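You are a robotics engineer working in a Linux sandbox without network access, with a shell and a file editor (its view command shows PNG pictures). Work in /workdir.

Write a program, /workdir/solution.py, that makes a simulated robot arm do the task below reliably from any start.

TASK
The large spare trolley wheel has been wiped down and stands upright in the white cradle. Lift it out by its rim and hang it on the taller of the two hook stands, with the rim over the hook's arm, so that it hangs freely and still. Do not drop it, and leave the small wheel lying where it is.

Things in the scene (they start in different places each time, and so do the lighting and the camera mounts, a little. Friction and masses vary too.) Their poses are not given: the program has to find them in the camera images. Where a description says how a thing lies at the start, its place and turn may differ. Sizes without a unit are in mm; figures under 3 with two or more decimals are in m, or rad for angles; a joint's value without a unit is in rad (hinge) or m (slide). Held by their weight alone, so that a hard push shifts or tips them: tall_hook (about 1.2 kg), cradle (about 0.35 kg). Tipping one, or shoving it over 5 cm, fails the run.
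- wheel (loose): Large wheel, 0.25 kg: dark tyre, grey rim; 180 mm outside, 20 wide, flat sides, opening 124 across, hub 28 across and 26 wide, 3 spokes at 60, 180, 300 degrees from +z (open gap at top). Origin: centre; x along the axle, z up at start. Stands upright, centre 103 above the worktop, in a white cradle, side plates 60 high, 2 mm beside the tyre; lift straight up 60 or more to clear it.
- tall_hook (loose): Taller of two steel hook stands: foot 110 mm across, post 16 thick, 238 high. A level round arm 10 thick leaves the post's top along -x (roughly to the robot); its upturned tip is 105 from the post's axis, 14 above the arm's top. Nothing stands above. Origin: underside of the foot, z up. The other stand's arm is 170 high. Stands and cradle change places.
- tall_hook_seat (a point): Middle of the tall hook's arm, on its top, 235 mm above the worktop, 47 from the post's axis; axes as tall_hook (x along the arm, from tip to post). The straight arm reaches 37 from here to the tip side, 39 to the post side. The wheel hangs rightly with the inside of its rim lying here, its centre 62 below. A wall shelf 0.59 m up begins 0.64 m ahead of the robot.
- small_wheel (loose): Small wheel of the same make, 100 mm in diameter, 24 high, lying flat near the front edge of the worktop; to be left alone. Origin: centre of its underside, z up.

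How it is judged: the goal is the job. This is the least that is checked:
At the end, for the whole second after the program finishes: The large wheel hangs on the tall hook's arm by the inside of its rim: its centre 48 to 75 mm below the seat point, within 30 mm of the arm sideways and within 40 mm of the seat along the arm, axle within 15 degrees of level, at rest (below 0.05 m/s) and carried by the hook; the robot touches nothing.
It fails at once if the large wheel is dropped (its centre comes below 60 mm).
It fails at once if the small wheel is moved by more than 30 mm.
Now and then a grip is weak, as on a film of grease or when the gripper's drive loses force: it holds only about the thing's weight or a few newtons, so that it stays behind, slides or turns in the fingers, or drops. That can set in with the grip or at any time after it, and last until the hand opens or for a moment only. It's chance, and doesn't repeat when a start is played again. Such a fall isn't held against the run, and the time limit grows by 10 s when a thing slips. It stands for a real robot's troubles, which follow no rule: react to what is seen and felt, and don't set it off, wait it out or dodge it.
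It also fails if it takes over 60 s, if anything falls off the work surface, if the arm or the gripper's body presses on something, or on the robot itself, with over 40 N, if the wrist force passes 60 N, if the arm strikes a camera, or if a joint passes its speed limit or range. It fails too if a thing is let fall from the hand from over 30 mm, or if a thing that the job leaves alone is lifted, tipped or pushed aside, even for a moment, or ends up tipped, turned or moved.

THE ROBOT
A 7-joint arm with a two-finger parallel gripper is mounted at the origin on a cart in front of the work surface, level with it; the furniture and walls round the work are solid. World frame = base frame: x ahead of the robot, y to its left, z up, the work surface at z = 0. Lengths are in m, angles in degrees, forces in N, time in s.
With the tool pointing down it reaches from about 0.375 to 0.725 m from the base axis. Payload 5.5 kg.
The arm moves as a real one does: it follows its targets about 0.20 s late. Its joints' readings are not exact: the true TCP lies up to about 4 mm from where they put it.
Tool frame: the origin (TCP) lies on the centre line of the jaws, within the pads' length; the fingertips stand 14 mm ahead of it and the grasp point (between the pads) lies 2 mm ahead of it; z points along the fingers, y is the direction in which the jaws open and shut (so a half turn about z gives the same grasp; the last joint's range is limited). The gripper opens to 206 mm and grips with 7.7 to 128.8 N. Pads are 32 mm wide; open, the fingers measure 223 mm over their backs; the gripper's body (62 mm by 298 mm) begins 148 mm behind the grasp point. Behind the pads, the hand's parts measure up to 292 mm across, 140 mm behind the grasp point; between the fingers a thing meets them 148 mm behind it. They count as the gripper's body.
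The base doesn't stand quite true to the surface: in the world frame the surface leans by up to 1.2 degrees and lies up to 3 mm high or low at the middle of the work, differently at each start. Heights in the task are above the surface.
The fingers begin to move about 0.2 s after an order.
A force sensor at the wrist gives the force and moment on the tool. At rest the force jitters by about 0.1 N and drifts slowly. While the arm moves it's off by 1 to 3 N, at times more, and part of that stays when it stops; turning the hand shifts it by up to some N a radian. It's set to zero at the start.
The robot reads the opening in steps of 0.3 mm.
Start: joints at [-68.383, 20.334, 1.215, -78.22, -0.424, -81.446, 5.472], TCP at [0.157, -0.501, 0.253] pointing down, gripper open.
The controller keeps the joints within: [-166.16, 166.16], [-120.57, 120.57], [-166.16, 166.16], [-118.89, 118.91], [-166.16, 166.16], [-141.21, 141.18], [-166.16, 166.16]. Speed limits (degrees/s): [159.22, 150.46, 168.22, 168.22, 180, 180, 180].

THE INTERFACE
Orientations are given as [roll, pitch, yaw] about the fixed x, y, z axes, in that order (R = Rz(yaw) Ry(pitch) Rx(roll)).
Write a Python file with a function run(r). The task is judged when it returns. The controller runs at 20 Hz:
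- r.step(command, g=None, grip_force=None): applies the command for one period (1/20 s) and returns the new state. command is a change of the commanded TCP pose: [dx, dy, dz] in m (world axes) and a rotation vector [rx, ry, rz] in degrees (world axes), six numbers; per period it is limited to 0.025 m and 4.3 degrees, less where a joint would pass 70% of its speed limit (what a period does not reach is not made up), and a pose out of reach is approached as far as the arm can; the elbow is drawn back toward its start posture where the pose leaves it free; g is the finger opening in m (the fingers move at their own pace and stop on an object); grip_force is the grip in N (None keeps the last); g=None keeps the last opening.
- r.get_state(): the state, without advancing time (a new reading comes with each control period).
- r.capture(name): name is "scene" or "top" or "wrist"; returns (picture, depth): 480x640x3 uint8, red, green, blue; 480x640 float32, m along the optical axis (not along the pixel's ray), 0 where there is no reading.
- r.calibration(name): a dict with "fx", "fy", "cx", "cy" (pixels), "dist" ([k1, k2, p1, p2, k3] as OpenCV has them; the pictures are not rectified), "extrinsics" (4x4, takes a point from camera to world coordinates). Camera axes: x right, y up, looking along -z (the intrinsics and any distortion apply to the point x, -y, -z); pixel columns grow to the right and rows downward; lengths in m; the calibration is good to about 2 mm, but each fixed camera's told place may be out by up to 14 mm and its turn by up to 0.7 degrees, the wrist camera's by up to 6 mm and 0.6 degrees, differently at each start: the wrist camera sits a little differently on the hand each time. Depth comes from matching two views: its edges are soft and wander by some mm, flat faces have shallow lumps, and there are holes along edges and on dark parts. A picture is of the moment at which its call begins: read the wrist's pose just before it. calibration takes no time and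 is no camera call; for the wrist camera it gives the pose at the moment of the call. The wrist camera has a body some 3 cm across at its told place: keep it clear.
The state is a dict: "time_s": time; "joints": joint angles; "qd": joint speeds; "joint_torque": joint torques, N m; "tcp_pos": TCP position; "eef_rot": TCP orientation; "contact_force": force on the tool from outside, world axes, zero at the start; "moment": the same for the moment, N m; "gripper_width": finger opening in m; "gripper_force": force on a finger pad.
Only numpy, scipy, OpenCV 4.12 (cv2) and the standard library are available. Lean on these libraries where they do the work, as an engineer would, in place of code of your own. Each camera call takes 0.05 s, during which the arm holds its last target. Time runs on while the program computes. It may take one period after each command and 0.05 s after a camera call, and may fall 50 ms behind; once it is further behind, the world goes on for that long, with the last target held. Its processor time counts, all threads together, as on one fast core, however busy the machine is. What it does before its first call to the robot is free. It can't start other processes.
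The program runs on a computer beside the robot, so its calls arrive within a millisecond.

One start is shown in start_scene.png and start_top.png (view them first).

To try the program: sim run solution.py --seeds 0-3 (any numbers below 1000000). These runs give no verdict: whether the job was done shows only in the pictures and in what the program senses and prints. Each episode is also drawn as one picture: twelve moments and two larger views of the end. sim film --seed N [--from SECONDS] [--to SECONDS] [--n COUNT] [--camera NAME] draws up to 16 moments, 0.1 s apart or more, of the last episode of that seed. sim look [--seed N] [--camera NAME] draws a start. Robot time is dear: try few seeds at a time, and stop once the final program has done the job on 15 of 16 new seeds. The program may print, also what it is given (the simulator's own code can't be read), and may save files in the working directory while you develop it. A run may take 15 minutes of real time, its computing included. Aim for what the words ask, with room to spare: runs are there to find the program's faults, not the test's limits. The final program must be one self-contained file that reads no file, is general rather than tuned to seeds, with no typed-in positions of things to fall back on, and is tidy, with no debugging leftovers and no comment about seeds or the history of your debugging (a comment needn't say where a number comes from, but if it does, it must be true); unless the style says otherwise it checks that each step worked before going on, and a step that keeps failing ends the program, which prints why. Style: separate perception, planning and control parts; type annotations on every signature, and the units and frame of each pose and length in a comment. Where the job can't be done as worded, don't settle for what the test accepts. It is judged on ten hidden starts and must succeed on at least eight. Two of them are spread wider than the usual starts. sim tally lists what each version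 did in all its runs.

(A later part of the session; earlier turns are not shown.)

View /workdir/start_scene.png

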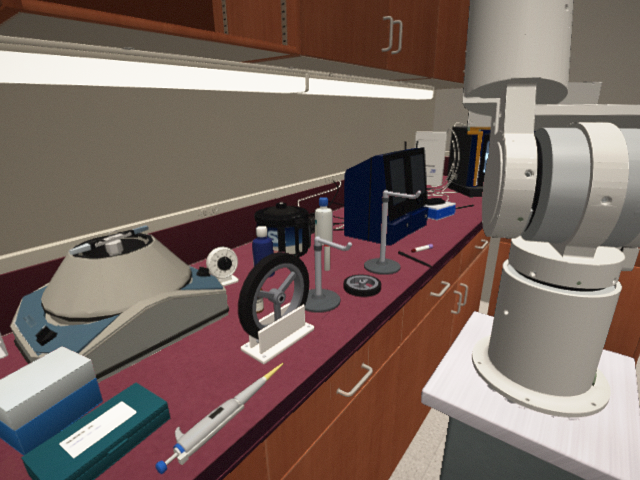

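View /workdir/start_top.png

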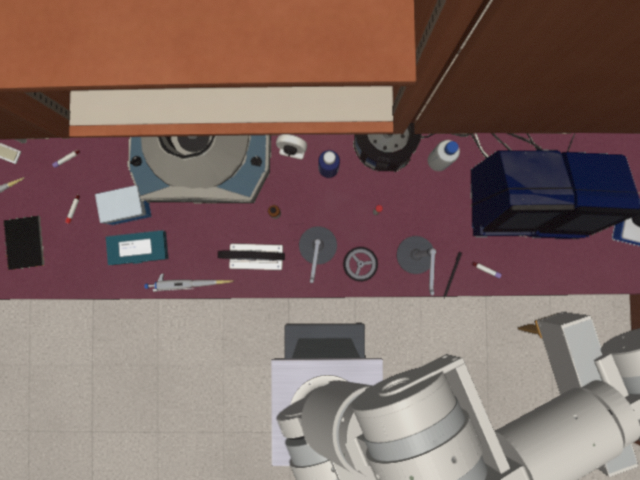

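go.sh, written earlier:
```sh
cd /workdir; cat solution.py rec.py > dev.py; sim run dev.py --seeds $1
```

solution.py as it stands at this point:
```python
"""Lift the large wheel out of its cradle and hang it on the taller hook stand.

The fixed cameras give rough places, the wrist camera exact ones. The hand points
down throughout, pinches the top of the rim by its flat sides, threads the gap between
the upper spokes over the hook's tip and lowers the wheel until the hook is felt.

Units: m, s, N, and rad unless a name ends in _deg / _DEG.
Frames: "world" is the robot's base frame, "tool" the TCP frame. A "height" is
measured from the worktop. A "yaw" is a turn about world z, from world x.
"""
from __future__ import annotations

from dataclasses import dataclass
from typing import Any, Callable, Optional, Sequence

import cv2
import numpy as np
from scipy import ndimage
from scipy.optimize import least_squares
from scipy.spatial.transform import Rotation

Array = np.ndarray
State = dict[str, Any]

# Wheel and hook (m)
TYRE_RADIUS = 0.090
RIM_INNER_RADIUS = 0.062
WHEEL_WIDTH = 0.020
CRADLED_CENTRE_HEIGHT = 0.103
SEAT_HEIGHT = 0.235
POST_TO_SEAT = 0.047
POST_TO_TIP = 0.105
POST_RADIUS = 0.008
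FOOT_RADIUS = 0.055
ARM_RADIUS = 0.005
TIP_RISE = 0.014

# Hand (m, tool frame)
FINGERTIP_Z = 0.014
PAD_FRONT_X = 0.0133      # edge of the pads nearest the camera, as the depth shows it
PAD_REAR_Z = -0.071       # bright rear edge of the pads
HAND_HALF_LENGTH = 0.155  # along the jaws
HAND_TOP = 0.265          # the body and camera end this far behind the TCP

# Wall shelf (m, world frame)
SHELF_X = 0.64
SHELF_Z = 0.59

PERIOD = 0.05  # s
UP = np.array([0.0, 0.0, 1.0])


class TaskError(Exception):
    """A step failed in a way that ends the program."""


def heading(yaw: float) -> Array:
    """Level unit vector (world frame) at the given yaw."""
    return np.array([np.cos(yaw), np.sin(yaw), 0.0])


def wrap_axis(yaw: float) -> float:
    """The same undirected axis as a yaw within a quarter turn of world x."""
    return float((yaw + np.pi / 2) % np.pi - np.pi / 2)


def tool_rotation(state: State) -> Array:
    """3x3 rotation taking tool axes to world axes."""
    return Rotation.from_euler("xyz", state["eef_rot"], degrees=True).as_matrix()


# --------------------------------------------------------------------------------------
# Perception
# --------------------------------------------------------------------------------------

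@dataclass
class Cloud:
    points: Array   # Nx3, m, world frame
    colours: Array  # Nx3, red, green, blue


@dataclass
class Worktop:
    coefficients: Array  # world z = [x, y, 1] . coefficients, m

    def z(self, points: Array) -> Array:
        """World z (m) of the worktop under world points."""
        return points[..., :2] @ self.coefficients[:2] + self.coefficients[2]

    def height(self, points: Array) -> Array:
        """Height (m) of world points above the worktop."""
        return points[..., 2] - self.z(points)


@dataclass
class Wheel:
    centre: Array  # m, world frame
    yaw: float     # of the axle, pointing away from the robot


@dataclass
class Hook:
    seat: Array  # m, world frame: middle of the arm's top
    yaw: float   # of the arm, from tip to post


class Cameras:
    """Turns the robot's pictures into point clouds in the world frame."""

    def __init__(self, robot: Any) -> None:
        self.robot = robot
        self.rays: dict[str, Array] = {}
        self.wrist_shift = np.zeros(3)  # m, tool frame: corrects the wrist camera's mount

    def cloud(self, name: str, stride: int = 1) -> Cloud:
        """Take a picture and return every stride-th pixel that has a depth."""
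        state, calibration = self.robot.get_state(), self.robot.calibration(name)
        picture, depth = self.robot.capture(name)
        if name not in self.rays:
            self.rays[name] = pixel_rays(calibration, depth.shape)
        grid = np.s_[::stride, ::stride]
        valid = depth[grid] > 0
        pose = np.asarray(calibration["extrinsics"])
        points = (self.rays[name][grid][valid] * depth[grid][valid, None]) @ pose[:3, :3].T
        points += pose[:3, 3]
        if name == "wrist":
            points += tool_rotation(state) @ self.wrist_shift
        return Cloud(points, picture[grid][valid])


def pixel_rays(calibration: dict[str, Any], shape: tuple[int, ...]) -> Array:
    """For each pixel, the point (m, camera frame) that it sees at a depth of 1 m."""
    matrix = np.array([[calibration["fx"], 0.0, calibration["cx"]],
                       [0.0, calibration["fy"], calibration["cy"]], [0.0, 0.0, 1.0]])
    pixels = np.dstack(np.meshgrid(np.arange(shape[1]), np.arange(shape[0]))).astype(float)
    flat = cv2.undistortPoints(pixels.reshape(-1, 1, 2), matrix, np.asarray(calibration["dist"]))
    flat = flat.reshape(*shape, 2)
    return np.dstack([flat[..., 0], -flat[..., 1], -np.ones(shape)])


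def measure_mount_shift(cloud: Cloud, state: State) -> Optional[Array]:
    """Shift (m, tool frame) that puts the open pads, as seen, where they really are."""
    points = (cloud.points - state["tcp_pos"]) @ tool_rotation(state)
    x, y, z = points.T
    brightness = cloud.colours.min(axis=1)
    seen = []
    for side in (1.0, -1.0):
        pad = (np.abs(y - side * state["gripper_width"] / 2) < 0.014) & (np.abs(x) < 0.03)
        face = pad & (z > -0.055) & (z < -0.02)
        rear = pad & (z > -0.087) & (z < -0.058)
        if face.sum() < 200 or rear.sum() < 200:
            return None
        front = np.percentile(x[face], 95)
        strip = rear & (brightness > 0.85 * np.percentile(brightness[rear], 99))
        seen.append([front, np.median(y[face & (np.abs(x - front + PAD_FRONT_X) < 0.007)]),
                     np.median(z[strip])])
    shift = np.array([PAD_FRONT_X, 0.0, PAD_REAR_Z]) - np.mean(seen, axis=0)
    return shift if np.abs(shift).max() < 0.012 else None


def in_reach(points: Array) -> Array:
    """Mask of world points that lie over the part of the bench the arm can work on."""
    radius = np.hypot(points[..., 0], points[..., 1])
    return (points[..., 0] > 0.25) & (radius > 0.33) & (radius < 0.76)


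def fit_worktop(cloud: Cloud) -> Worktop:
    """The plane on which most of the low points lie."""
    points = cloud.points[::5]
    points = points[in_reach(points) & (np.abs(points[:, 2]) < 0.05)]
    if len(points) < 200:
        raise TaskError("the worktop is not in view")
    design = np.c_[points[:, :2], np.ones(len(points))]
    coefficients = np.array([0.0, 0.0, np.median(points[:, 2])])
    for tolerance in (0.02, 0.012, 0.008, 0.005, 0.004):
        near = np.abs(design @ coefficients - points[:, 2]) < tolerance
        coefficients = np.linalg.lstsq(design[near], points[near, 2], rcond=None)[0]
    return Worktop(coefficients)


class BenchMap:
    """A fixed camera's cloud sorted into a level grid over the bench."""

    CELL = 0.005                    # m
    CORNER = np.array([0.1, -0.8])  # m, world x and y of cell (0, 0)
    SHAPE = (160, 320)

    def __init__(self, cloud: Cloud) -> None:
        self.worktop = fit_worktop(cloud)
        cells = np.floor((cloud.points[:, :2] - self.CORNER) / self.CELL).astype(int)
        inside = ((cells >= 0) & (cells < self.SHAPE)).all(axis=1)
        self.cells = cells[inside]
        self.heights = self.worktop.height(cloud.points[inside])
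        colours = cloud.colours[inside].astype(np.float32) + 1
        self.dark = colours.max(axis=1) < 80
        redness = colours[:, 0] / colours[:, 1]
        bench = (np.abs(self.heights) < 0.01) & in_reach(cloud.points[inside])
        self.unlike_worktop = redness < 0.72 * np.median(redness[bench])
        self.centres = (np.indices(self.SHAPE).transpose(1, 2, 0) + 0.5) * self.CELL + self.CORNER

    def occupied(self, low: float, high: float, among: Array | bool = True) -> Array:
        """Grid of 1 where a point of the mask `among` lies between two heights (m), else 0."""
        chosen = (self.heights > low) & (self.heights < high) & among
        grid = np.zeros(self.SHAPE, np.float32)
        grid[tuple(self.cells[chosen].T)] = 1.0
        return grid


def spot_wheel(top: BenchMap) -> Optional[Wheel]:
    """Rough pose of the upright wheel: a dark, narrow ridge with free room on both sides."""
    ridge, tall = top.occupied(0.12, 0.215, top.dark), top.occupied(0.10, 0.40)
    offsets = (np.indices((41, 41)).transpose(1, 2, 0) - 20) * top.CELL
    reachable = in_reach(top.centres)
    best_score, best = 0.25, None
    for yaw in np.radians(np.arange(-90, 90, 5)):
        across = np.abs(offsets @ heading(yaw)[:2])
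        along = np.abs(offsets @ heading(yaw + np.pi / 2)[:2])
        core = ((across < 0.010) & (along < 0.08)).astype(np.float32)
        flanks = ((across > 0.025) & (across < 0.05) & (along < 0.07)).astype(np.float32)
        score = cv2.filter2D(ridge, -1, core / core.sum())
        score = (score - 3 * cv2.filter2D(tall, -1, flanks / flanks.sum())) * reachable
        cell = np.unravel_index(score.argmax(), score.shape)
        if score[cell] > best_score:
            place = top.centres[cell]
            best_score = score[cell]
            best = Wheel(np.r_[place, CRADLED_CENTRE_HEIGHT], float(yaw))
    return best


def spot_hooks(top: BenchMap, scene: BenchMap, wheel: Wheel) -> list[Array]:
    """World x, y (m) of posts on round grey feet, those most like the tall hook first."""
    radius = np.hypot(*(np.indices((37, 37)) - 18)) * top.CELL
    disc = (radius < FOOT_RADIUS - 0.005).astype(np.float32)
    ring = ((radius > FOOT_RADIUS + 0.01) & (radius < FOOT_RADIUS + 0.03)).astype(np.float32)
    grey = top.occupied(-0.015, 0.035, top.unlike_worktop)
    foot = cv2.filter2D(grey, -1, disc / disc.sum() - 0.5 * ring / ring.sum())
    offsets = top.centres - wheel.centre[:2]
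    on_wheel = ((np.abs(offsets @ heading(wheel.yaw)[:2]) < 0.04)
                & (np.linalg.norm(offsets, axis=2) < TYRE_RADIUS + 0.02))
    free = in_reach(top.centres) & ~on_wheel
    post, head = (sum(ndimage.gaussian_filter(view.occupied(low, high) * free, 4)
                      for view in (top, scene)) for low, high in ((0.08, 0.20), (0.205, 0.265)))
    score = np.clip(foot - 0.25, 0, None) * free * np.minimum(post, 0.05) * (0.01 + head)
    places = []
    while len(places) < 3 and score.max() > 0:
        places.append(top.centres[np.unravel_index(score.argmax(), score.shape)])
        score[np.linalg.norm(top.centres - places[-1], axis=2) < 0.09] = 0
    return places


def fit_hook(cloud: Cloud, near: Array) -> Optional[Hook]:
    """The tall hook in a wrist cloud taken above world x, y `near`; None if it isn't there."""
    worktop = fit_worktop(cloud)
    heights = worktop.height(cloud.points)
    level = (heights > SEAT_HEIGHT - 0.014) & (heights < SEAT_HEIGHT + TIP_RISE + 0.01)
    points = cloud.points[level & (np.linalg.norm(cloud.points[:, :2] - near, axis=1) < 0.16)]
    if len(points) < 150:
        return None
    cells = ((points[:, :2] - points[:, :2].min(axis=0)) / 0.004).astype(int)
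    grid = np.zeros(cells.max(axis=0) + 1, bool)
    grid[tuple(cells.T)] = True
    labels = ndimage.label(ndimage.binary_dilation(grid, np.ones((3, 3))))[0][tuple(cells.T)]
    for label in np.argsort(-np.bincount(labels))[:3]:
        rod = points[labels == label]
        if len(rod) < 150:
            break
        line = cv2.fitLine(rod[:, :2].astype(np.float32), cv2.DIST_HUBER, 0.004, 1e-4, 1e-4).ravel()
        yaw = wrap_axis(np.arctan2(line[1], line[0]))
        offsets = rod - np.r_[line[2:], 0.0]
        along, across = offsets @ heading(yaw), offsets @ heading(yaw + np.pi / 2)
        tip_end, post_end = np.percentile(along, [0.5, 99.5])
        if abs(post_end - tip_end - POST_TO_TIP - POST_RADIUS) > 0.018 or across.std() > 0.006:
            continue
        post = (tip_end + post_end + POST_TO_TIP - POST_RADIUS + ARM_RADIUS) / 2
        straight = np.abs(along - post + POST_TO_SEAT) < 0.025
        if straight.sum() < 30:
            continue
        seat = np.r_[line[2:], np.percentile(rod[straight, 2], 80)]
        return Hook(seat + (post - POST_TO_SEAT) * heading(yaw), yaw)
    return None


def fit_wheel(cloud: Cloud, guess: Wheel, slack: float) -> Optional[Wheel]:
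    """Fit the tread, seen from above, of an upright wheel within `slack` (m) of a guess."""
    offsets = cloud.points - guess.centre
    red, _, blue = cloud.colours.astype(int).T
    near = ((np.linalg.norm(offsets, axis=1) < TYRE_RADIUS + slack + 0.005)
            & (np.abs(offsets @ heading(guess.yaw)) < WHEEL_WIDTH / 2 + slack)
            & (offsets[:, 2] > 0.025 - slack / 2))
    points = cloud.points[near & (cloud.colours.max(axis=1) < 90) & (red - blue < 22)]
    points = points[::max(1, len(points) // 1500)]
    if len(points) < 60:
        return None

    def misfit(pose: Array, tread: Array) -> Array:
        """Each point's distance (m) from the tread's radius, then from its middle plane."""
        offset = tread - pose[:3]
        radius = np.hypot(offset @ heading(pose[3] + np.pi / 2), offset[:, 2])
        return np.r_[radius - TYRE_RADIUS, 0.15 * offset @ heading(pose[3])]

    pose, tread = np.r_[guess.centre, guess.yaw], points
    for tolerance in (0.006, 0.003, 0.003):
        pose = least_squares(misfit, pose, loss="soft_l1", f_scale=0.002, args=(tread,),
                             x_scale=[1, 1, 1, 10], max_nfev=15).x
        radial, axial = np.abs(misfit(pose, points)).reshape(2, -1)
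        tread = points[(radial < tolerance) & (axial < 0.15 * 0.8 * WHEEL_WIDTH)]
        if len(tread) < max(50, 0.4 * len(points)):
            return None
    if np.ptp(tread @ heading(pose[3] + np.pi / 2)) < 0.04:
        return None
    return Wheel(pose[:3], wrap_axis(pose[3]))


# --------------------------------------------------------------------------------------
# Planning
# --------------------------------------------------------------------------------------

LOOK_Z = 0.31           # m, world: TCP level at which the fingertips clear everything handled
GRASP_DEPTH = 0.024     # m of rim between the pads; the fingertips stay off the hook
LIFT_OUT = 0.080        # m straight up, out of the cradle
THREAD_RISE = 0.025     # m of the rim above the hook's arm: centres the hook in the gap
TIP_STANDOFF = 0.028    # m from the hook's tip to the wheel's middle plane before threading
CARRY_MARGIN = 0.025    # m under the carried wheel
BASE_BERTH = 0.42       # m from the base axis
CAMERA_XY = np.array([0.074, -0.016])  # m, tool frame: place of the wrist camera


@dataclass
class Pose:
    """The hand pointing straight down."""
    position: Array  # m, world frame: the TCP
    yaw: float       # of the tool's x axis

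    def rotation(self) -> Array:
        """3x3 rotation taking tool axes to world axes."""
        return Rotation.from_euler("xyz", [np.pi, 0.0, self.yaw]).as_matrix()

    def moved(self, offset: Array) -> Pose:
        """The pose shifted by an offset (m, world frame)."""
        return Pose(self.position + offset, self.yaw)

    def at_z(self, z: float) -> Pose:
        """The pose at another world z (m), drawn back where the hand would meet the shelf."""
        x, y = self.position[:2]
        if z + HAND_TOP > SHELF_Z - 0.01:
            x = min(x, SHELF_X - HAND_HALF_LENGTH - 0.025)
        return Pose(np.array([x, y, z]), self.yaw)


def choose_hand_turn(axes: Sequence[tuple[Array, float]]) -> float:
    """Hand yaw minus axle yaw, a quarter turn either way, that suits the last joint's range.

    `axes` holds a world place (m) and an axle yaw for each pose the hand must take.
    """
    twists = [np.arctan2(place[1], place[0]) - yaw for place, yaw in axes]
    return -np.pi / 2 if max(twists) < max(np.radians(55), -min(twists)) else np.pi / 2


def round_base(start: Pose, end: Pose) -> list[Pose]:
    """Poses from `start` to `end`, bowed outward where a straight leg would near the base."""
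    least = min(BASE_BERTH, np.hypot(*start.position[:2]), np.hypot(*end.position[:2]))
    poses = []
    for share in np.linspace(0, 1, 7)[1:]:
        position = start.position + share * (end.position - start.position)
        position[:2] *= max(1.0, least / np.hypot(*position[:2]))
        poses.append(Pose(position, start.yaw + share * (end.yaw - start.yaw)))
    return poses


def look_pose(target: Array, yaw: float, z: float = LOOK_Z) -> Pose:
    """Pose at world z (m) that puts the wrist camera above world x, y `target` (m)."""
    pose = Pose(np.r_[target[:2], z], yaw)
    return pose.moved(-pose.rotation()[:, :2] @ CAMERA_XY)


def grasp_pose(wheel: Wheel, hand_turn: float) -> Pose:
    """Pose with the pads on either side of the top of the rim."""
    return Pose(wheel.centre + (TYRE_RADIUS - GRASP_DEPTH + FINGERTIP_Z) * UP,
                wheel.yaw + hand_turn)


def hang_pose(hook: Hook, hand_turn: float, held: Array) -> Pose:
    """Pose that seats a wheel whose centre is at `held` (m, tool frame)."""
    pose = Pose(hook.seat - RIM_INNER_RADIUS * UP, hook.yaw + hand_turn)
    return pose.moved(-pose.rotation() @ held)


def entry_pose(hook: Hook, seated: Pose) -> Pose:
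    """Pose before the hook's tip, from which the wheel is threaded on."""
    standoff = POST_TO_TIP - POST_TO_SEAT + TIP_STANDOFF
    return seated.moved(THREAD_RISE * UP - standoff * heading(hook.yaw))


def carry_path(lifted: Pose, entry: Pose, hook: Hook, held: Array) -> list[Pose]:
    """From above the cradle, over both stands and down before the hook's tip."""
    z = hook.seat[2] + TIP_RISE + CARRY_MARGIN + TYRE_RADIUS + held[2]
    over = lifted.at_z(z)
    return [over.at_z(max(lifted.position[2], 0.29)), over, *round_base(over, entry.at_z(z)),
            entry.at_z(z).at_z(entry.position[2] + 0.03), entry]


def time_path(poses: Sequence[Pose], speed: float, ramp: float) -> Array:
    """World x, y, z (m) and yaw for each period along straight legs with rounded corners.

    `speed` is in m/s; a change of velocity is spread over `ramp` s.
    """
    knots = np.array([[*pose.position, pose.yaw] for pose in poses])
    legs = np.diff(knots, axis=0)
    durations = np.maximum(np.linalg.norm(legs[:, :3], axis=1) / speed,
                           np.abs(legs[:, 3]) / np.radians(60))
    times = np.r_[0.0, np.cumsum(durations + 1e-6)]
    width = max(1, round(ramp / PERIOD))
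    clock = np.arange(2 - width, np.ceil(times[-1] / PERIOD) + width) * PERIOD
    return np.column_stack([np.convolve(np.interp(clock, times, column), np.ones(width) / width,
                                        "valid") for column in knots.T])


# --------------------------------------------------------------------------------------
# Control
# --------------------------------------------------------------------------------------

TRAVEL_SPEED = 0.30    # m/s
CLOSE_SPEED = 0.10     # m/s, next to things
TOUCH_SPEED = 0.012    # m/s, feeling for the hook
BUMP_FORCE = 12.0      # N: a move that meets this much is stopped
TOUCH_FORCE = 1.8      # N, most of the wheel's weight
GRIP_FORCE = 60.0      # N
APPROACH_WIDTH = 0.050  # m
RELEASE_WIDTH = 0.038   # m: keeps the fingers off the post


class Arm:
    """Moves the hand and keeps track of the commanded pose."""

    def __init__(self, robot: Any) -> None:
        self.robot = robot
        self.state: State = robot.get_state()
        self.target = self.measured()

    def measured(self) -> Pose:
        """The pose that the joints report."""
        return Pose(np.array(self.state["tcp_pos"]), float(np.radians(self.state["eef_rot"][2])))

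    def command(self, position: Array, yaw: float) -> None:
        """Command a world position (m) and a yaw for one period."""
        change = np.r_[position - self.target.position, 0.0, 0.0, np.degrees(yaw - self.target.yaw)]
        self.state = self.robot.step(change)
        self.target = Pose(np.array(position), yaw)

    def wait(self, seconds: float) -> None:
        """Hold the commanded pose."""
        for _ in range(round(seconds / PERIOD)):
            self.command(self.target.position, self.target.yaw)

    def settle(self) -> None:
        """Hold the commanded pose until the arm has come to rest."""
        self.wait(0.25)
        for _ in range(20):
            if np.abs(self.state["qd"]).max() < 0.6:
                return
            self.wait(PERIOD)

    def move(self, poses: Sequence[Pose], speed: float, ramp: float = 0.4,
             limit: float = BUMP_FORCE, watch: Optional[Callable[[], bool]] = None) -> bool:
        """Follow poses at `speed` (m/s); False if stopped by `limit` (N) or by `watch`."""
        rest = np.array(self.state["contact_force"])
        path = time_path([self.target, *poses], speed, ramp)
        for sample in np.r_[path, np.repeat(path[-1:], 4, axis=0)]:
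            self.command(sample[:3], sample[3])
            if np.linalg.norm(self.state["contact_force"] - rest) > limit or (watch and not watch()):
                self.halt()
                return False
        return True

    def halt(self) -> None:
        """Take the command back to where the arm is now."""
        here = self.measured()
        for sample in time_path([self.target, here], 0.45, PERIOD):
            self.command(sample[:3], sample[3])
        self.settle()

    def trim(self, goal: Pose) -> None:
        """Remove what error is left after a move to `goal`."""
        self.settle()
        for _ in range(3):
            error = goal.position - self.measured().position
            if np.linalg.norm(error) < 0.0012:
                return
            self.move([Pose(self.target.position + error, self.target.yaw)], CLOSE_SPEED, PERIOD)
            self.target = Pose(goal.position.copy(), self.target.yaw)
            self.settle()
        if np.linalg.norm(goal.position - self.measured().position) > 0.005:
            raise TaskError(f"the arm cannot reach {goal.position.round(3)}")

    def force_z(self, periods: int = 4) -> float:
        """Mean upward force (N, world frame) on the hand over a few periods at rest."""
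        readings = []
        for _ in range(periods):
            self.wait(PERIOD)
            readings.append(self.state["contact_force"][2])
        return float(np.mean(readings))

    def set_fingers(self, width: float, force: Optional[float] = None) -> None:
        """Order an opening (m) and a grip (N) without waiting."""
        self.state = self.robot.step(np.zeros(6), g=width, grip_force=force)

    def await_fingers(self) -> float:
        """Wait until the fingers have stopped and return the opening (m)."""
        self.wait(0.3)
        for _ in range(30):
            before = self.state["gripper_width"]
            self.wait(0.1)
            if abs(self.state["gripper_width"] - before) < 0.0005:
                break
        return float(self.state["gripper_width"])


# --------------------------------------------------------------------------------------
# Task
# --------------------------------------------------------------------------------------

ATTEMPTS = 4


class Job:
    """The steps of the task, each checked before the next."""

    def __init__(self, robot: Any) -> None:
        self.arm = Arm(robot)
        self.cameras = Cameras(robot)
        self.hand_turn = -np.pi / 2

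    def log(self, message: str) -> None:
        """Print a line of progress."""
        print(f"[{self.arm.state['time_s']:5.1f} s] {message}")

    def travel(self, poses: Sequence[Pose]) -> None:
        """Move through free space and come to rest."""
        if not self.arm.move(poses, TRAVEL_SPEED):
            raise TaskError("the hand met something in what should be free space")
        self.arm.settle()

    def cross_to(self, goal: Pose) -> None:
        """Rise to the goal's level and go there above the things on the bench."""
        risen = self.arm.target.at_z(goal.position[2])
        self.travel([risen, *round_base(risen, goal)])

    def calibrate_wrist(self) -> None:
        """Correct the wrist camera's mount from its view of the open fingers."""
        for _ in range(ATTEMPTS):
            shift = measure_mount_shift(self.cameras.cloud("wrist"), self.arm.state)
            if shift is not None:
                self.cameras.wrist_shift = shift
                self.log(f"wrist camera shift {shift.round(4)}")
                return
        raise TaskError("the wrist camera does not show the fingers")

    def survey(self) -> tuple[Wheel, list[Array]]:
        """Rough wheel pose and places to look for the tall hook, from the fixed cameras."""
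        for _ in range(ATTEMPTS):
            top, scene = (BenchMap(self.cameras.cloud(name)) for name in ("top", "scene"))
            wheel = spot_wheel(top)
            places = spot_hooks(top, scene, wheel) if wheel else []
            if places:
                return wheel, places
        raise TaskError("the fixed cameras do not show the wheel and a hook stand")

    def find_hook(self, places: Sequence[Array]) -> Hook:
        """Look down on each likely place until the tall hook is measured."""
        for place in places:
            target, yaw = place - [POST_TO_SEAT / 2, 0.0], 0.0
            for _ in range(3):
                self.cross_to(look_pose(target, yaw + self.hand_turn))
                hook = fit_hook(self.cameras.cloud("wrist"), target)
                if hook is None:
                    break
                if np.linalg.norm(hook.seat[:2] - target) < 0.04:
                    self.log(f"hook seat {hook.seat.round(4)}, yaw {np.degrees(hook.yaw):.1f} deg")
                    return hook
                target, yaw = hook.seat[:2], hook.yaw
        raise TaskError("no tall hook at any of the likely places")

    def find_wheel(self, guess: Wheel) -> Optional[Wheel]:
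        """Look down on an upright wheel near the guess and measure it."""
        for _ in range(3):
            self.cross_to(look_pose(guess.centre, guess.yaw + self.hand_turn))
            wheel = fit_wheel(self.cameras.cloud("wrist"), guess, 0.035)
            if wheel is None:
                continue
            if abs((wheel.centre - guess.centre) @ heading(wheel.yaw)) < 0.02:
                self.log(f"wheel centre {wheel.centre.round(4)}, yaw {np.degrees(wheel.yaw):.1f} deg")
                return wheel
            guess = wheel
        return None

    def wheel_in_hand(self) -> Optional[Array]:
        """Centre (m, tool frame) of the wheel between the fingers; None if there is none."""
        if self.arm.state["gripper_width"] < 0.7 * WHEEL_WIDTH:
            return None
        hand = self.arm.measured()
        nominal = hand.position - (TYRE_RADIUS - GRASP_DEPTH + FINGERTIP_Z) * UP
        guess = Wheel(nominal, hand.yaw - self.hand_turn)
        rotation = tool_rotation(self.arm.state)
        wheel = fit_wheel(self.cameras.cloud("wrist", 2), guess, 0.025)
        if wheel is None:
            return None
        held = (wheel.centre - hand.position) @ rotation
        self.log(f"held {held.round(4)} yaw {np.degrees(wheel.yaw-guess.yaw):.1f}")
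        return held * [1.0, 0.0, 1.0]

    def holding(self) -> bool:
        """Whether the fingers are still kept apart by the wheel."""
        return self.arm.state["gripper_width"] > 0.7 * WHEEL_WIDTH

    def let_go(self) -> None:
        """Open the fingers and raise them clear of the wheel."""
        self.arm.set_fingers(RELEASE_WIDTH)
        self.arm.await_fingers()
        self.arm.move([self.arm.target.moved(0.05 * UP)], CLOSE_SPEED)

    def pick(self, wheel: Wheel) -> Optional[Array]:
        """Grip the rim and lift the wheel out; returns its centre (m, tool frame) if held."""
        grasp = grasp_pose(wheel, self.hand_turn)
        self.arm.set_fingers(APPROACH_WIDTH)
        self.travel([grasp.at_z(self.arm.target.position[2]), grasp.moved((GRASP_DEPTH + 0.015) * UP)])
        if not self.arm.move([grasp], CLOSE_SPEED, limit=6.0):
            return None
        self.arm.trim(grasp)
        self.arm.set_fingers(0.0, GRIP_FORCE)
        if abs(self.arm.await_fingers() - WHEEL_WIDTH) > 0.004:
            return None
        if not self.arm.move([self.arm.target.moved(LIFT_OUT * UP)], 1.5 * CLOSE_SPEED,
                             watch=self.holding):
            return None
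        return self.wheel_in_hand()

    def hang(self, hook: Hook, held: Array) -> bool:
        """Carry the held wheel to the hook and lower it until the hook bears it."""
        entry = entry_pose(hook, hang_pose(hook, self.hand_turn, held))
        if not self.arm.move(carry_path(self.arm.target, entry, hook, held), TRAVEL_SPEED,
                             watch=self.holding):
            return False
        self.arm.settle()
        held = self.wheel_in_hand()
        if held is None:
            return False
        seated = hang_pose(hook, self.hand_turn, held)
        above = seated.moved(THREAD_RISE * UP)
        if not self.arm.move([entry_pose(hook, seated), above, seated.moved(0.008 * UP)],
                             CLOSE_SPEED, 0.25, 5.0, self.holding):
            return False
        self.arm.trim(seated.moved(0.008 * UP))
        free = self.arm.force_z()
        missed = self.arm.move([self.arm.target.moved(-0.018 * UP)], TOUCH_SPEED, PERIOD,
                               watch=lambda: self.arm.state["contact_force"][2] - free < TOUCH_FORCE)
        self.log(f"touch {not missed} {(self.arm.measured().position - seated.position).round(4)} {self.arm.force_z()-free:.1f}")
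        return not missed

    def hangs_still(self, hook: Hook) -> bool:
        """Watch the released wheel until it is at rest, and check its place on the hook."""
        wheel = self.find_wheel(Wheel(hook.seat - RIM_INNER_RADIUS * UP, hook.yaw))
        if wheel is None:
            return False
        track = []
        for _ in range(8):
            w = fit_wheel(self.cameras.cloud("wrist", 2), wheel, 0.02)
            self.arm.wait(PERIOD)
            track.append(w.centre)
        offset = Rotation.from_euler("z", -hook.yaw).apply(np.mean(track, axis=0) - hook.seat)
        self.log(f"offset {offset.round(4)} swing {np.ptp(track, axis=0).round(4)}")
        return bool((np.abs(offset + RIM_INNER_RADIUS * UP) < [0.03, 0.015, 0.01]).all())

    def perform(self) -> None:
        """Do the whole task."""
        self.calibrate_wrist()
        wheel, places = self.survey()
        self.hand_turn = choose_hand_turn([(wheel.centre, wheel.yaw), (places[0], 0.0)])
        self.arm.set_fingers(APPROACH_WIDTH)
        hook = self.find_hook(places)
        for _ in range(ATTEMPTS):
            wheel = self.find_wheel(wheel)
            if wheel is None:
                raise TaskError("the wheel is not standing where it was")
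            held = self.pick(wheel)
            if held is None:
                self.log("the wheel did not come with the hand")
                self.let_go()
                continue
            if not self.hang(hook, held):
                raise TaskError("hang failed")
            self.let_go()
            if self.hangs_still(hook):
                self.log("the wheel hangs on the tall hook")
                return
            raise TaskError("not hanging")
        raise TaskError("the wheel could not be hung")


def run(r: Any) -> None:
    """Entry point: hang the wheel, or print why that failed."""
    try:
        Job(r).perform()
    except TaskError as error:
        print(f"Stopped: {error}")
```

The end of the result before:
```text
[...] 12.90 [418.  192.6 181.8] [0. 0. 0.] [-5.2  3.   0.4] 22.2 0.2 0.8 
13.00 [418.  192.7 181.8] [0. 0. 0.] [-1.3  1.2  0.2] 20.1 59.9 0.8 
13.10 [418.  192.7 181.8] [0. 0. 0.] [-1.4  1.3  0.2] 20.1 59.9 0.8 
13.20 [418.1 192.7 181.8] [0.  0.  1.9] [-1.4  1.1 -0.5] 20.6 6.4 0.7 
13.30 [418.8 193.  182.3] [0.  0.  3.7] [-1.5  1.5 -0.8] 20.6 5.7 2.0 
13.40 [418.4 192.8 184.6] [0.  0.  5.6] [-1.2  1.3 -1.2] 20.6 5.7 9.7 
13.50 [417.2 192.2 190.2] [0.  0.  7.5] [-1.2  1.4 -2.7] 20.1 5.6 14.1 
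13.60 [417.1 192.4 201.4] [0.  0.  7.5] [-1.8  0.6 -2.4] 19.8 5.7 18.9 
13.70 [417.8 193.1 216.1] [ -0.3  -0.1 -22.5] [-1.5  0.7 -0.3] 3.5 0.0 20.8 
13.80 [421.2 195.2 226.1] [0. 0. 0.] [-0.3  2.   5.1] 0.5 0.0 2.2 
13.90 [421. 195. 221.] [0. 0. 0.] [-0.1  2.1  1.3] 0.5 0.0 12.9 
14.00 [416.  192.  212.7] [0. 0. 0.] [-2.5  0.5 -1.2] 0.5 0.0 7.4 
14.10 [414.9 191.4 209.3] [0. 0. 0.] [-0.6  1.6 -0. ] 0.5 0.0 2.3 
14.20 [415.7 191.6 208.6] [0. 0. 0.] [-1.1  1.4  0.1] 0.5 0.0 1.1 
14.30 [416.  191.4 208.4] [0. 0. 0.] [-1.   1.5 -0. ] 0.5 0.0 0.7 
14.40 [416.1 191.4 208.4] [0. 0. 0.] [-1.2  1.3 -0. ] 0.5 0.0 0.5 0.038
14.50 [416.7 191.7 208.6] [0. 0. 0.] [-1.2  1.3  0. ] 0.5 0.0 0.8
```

```bash
cd /workdir; python3 - <<'E'
s=open('solution.py').read()
def between(a,b,new):
    global s
    i=s.index(a);j=s.index(b,i);s=s[:i]+new+s[j:]
between('def carry_path','def time_path','''def sweeps_stand(path: Sequence[Pose], post: Array) -> bool:
    """Whether a wheel carried along the path passes over a stand at world x, y `post` (m).

    The stand's arm may point anywhere within 30 degrees of the robot's direction, -x.
    """
    arm = np.array([post - reach * heading(yaw)[:2] for reach in np.linspace(0, POST_TO_TIP, 5)
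                    for yaw in np.radians([-30, -15, 0, 15, 30])])
    for x, y, _, yaw in time_path(path, 0.3, PERIOD):
        offsets = arm - [x, y]
        in_plane = np.abs(offsets @ heading(yaw)[:2]) < TYRE_RADIUS + CARRY_MARGIN
        if (in_plane & (np.abs(offsets @ heading(yaw + np.pi / 2)[:2]) < 0.05)).any():
            return True
    return False


def carry_path(grasp: Pose, entry: Pose, hook: Hook, other_post: Optional[Array]) -> list[Pose]:
    """Straight up from the grasp, then round to before the hook's tip, as low as is safe.

    `other_post` is the short stand's world x, y (m); if unknown it is taken to be in the way.
    """
    lifted = grasp.moved(LIFT_OUT * UP)
    sideways = heading(hook.yaw + np.pi / 2)
    distance = (lifted.position - entry.position) @ sideways
    berth = TYRE_RADIUS + CARRY_MARGIN + 0.015
    beside = entry.moved(np.clip(distance, -berth, berth) * sideways)
    low = [lifted, *round_base(lifted, beside), entry]
    if abs(distance) > berth and other_post is not None and not sweeps_stand(low, other_post):
        return low
    rise = TIP_RISE + CARRY_MARGIN + TYRE_RADIUS + RIM_INNER_RADIUS - THREAD_RISE
    if abs(distance) > berth:
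        rise -= SEAT_HEIGHT - SHORT_ARM_HEIGHT
    z = entry.position[2] + rise
    return [lifted, lifted.at_z(z).at_z(max(lifted.position[2], LOOK_Z)), lifted.at_z(z),
            *round_base(lifted.at_z(z), beside.at_z(z)), entry.at_z(z),
            entry.at_z(z).at_z(LOOK_Z), entry]


''')
s=s.replace("SEAT_HEIGHT = 0.235\n","SEAT_HEIGHT = 0.235\nSHORT_ARM_HEIGHT = 0.170\n")
s=s.replace("THREAD_RISE = 0.025 ","THREAD_RISE = 0.027 ").replace("LIFT_OUT = 0.080 ","LIFT_OUT = 0.100 ")
between('    def settle','    def move','''    def settle(self) -> None:
        """Hold the commanded pose until the hand has come to rest."""
        for _ in range(15):
            before = self.measured().position
            self.wait(2 * PERIOD)
            if np.linalg.norm(self.measured().position - before) < 0.0006:
                return

''')
between('    def trim','    def force_z','''    def confirm(self, goal: Pose) -> None:
        """Come to rest and check that the hand is at `goal`."""
        for _ in range(4):
            self.settle()
            if np.linalg.norm(goal.position - self.measured().position) < 0.0025:
                return
        raise TaskError(f"the arm cannot reach {goal.position.round(3)}")

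''')
s=s.replace("self.arm.trim(grasp)","self.arm.confirm(grasp)")
s=s.replace("TOUCH_SPEED = 0.012 ","TOUCH_SPEED = 0.005 ")
s=s.replace("APPROACH_WIDTH =","SEATING_GRIP = 8.0     # N: the wheel yields in the fingers as it meets the hook\nAPPROACH_WIDTH =")
between('    def pick','    def hangs_still','''    def grip(self, wheel: Wheel) -> bool:
        """Close the fingers on the top of the rim."""
        grasp = grasp_pose(wheel, self.hand_turn)
        self.arm.set_fingers(APPROACH_WIDTH)
        self.travel([grasp.at_z(self.arm.target.position[2]), grasp.moved((GRASP_DEPTH + 0.015) * UP)])
        if not self.arm.move([grasp], CLOSE_SPEED, limit=6.0):
            return False
        self.arm.confirm(grasp)
        self.arm.set_fingers(0.0, GRIP_FORCE)
        self.log("close")
        return abs(self.arm.await_fingers() - WHEEL_WIDTH) < 0.004

    def hang(self, hook: Hook, other_post: Optional[Array]) -> bool:
        """Carry the held wheel to the hook and lower it until the hook bears it."""
        entry = entry_pose(hook, hang_pose(hook, self.hand_turn, NOMINAL_HOLD))
        path = carry_path(self.arm.target, entry, hook, other_post)
        self.log(f"carry {len(path)}")
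        if not self.arm.move(path, TRAVEL_SPEED, watch=self.holding):
            return False
        held = self.wheel_in_hand()
        if held is None:
            return False
        seated = hang_pose(hook, self.hand_turn, held)
        hover = seated.moved(0.004 * UP)
        if not self.arm.move([entry_pose(hook, seated), seated.moved(THREAD_RISE * UP), hover],
                             CLOSE_SPEED, 0.25, 6.0, self.holding):
            return False
        self.arm.set_fingers(0.0, SEATING_GRIP)
        self.arm.confirm(hover)
        free = self.arm.force_z()
        missed = self.arm.move([self.arm.target.moved(-0.010 * UP)], TOUCH_SPEED, PERIOD,
                               watch=lambda: self.arm.state["contact_force"][2] - free < TOUCH_FORCE)
        self.log(f"touch {not missed} {(self.arm.measured().position - seated.position).round(4)} {self.arm.force_z()-free:.1f}")
        return not missed

''')
between('            held = self.pick','            self.let_go()\n            if self.hangs','''            if not (self.grip(wheel) and self.hang(hook, other)):
                self.log("LOST")
                self.let_go()
                for n in ("top", "scene", "wrist"): self.cameras.cloud(n)
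                continue
''')
s=s.replace('''        hook = self.find_hook(places)
''','''        hook = self.find_hook(places)
        other = next((p for p in places[:2] if np.linalg.norm(p - hook.seat[:2]) > 0.1), None)
''')
s=s.replace("CAMERA_XY =","NOMINAL_HOLD = np.array([0.0, 0.0, TYRE_RADIUS - GRASP_DEPTH + FINGERTIP_Z])  # m, tool frame\nCAMERA_XY =")
open('solution.py','w').write(s)
s=open('rec.py').read()
s+='''        L=[l[0] for l in p.log];w=[(round(a['time_s'],2),round(b['gripper_force'],1)) for a,b in zip(L,L[1:]) if a['gripper_force']>40 and b['gripper_force']<=40];print('force drops',w)
'''
open('rec.py','w').write(s)
E
sh go.sh 3-10
```

```text
seed 3: ran (19.89 s, 0.34 s of it while the program computed)
  peaks (forces smoothed over 0.04 s; joint_speed as a share of its limit): {'wrist_N': 8.37, 'joint_speed': 0.31}
  printed:
    [  0.0 s] wrist camera shift [-0.001   0.0004  0.0032]
    [  3.4 s] hook seat [ 0.3587 -0.2366  0.2284], yaw 2.7 deg
    [  5.2 s] wheel centre [ 0.5222 -0.0233  0.0999], yaw 12.7 deg
    [  8.3 s] close
    [  8.8 s] carry 8
    [ 11.1 s] held [0.0006 0.0004 0.0831] yaw 1.6
    [ 15.0 s] touch True [ 0.0001 -0.0005 -0.0003] 4.6
    [ 17.7 s] wheel centre [ 0.3602 -0.2355  0.1663], yaw 2.8 deg
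    [ 18.6 s] offset [ 0.0016  0.0007 -0.0623] swing [0.0004 0.001  0.0001]
    [ 18.6 s] the wheel hangs on the tall hook
    /workdir/rec/15120410.pkl max|j| [ 68.  22.  19. 103.   3.  89.  91.]
    force drops [(8.84, 30.6)]
seed 4: ran (36.05 s, 0.2 s of it while the program computed)
  peaks (forces smoothed over 0.04 s; joint_speed as a share of its limit): {'wrist_N': 14.04, 'joint_speed': 0.3}
  printed:
    [  0.0 s] wrist camera shift [-0.0023  0.0003 -0.0039]
    [  3.5 s] hook seat [ 0.4461 -0.0228  0.2371], yaw -11.5 deg
    [  5.8 s] wheel centre [0.5124 0.3478 0.1013], yaw -15.1 deg
    [  8.9 s] close
    [  9.4 s] carry 8
    [  9.8 s] LOST
    [ 13.2 s] wheel centre [0.5126 0.3477 0.1014], yaw -15.0 deg
    [ 16.0 s] close
    [ 16.5 s] carry 8
    [ 17.4 s] LOST
    [ 20.8 s] wheel centre [0.5123 0.3477 0.1014], yaw -14.7 deg
    [ 23.6 s] close
    [ 24.1 s] carry 8
    [ 24.9 s] LOST
    [ 28.4 s] wheel centre [0.5118 0.3479 0.1015], yaw -15.0 deg
    [ 31.2 s] close
    [ 31.7 s] carry 8
    [ 33.0 s] LOST
    Stopped: the wheel could not be hung
    /workdir/rec/15140067.pkl max|j| [ 68.  39.  26.  91.  15. 105. 161.]
    force drops [(10.05, 0.0), (17.55, 0.0), (25.15, 0.0), (33.15, 0.0)]
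seed 5: ran (30.02 s, 0.33 s of it while the program computed)
  peaks (forces smoothed over 0.04 s; joint_speed as a share of its limit): {'wrist_N': 17.47, 'joint_speed': 0.27}
  printed:
    [  0.0 s] wrist camera shift [-0.0048 -0.0014 -0.0021]
    [  4.9 s] hook seat [0.4611 0.2491 0.2361], yaw -5.7 deg
    [  7.4 s] wheel centre [ 0.4597 -0.2046  0.0963], yaw -2.1 deg
    [ 10.4 s] close
    [ 10.9 s] carry 12
    [ 11.9 s] LOST
    [ 15.0 s] wheel centre [ 0.4561 -0.2047  0.0963], yaw -2.1 deg
    [ 17.8 s] close
    [ 18.3 s] carry 12
    [ 21.5 s] held [-0.0009  0.0003  0.0806] yaw 0.7
    [ 25.3 s] touch True [ 0.0011  0.0002 -0.0004] 18.3
    [ 27.9 s] wheel centre [0.4633 0.25   0.174 ], yaw -6.0 deg
    [ 28.7 s] offset [ 0.0021  0.001  -0.0622] swing [0.0002 0.0002 0.0001]
    [ 28.7 s] the wheel hangs on the tall hook
    /workdir/rec/15132628.pkl max|j| [ 68.  23.  30.  92.   9.  98. 138.]
    force drops [(12.07, 0.0), (23.07, 8.0)]
seed 6: ran (23.79 s, 0.24 s of it while the program computed)
  peaks (forces smoothed over 0.04 s; joint_speed as a share of its limit): {'wrist_N': 16.03, 'joint_speed': 0.34}
  printed:
    [  0.0 s] wrist camera shift [-0.0002 -0.0013  0.0046]
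    [  4.9 s] hook seat [0.4771 0.2803 0.237 ], yaw -3.3 deg
    [  7.8 s] wheel centre [ 0.4983 -0.2829  0.1022], yaw 24.5 deg
    [ 11.2 s] close
    [ 11.7 s] carry 12
    [ 15.2 s] held [-0.0008  0.0008  0.0805] yaw 1.3
    [ 19.0 s] touch True [ 0.0006 -0.     -0.0006] 16.6
    [ 21.6 s] wheel centre [0.4791 0.2803 0.1744], yaw -3.0 deg
    [ 22.5 s] offset [ 0.002   0.0002 -0.0627] swing [0.0003 0.0002 0.0001]
    [ 22.5 s] the wheel hangs on the tall hook
    /workdir/rec/15123281.pkl max|j| [ 68.  28.  30.  92.  10. 100. 139.]
    force drops [(16.79, 8.0)]
seed 7: ran (20.4 s, 0.25 s of it while the program computed)
  peaks (forces smoothed over 0.04 s; joint_speed as a share of its limit): {'wrist_N': 15.38, 'joint_speed': 0.28}
  printed:
    [  0.0 s] wrist camera shift [0.0003 0.0016 0.0008]
    [  4.4 s] hook seat [0.3712 0.2141 0.2361], yaw -6.9 deg
    [  6.3 s] wheel centre [0.5303 0.0146 0.1012], yaw -16.7 deg
    [  9.2 s] close
    [  9.7 s] carry 8
    [ 11.9 s] held [ 0.0006 -0.0003  0.0794] yaw 0.2
    [ 15.3 s] touch True [0.0011 0.0003 0.0003] 16.5
    [ 18.2 s] wheel centre [0.3738 0.2157 0.174 ], yaw -6.3 deg
    [ 19.1 s] offset [ 0.0023  0.0016 -0.0621] swing [0.0005 0.0008 0.0002]
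    [ 19.1 s] the wheel hangs on the tall hook
    /workdir/rec/15148978.pkl max|j| [ 68.  23.  28. 106.   3.  91. 142.]
    force drops [(13.45, 8.0)]
seed 8: stopped at 6.76 s: the arm or the gripper's body pressed on something with over 40 N (arm wrist1 on wall_1_c6) (6.76 s, 0.24 s of it while the program computed)
  peaks (forces smoothed over 0.04 s; joint_speed as a share of its limit): {'wrist_N': 5.0, 'joint_speed': 0.28}
  printed:
    [  0.0 s] wrist camera shift [0.0008 0.0021 0.0025]
    [  4.0 s] hook seat [ 0.5309 -0.031   0.2331], yaw 8.3 deg
    [  6.1 s] wheel centre [ 0.5634 -0.2846  0.1006], yaw -1.9 deg
    /workdir/rec/15136674.pkl max|j| [ 68.  31.  21.  89.   6.  96. 104.]
    force drops []
seed 9: ran (29.06 s, 0.21 s of it while the program computed)
  peaks (forces smoothed over 0.04 s; joint_speed as a share of its limit): {'wrist_N': 14.08, 'joint_speed': 0.28}
  printed:
    [  0.0 s] wrist camera shift [-0.0012 -0.0024  0.0019]
    [  5.2 s] hook seat [0.4574 0.3492 0.2306], yaw 8.6 deg
    [  7.5 s] wheel centre [ 0.5889 -0.0023  0.099 ], yaw 8.8 deg
    [ 10.3 s] close
    [ 10.8 s] carry 8
    [ 12.0 s] LOST
    [ 15.0 s] wheel centre [ 0.5845 -0.0023  0.099 ], yaw 9.2 deg
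    [ 17.7 s] close
    [ 18.2 s] carry 8
    [ 20.5 s] held [-0.0012  0.0008  0.0813] yaw 1.4
    [ 24.3 s] touch True [ 0.0002 -0.0003 -0.0005] 8.3
    [ 26.9 s] wheel centre [0.4585 0.3489 0.1682], yaw 8.6 deg
    [ 27.8 s] offset [ 0.0012 -0.0006 -0.0624] swing [0.0004 0.0003 0.0001]
    [ 27.8 s] the wheel hangs on the tall hook
    /workdir/rec/15167926.pkl max|j| [ 68.  30.  33.  93.  15.  98. 146.]
    force drops [(12.16, 0.0), (22.11, 8.0)]
seed 10: ran (27.9 s, 0.2 s of it while the program computed)
  peaks (forces smoothed over 0.04 s; joint_speed as a share of its limit): {'wrist_N': 16.15, 'joint_speed': 0.27}
  printed:
    [  0.0 s] wrist camera shift [ 0.0021  0.0042 -0.0026]
    [  4.5 s] hook seat [0.4217 0.2323 0.2371], yaw -10.0 deg
    [  6.8 s] wheel centre [ 0.5015 -0.0719  0.1014], yaw -5.5 deg
    [  9.6 s] close
    [ 10.1 s] carry 8
    [ 10.8 s] LOST
    [ 13.9 s] wheel centre [ 0.5021 -0.0719  0.1014], yaw -5.3 deg
    [ 16.8 s] close
    [ 17.2 s] carry 8
    [ 19.5 s] held [-0.0005 -0.0004  0.081 ] yaw 0.7
    [ 23.1 s] touch True [ 0.0006 -0.0001 -0.0001] 18.4
    [ 25.8 s] wheel centre [0.4241 0.2321 0.1749], yaw -10.0 deg
    [ 26.6 s] offset [ 0.0024  0.0002 -0.0622] swing [0.0005 0.0002 0.0001]
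    [ 26.6 s] the wheel hangs on the tall hook
    /workdir/rec/15170923.pkl max|j| [ 68.  21.  29. 101.   6.  90. 144.]
    force drops [(11.0, 0.0), (21.1, 8.0)]
seed 3 drawn, picture: /workdir/pics/film_18_3.png
seed 4 drawn, picture: /workdir/pics/film_18_4.png
seed 5 drawn, picture: /workdir/pics/film_18_5.png
seed 6 drawn, picture: /workdir/pics/film_18_6.png
seed 7 drawn, picture: /workdir/pics/film_18_7.png
seed 8 drawn, picture: /workdir/pics/film_18_8.png
seed 9 drawn, picture: /workdir/pics/film_18_9.png
seed 10 drawn, picture: /workdir/pics/film_18_10.png
8 run
```

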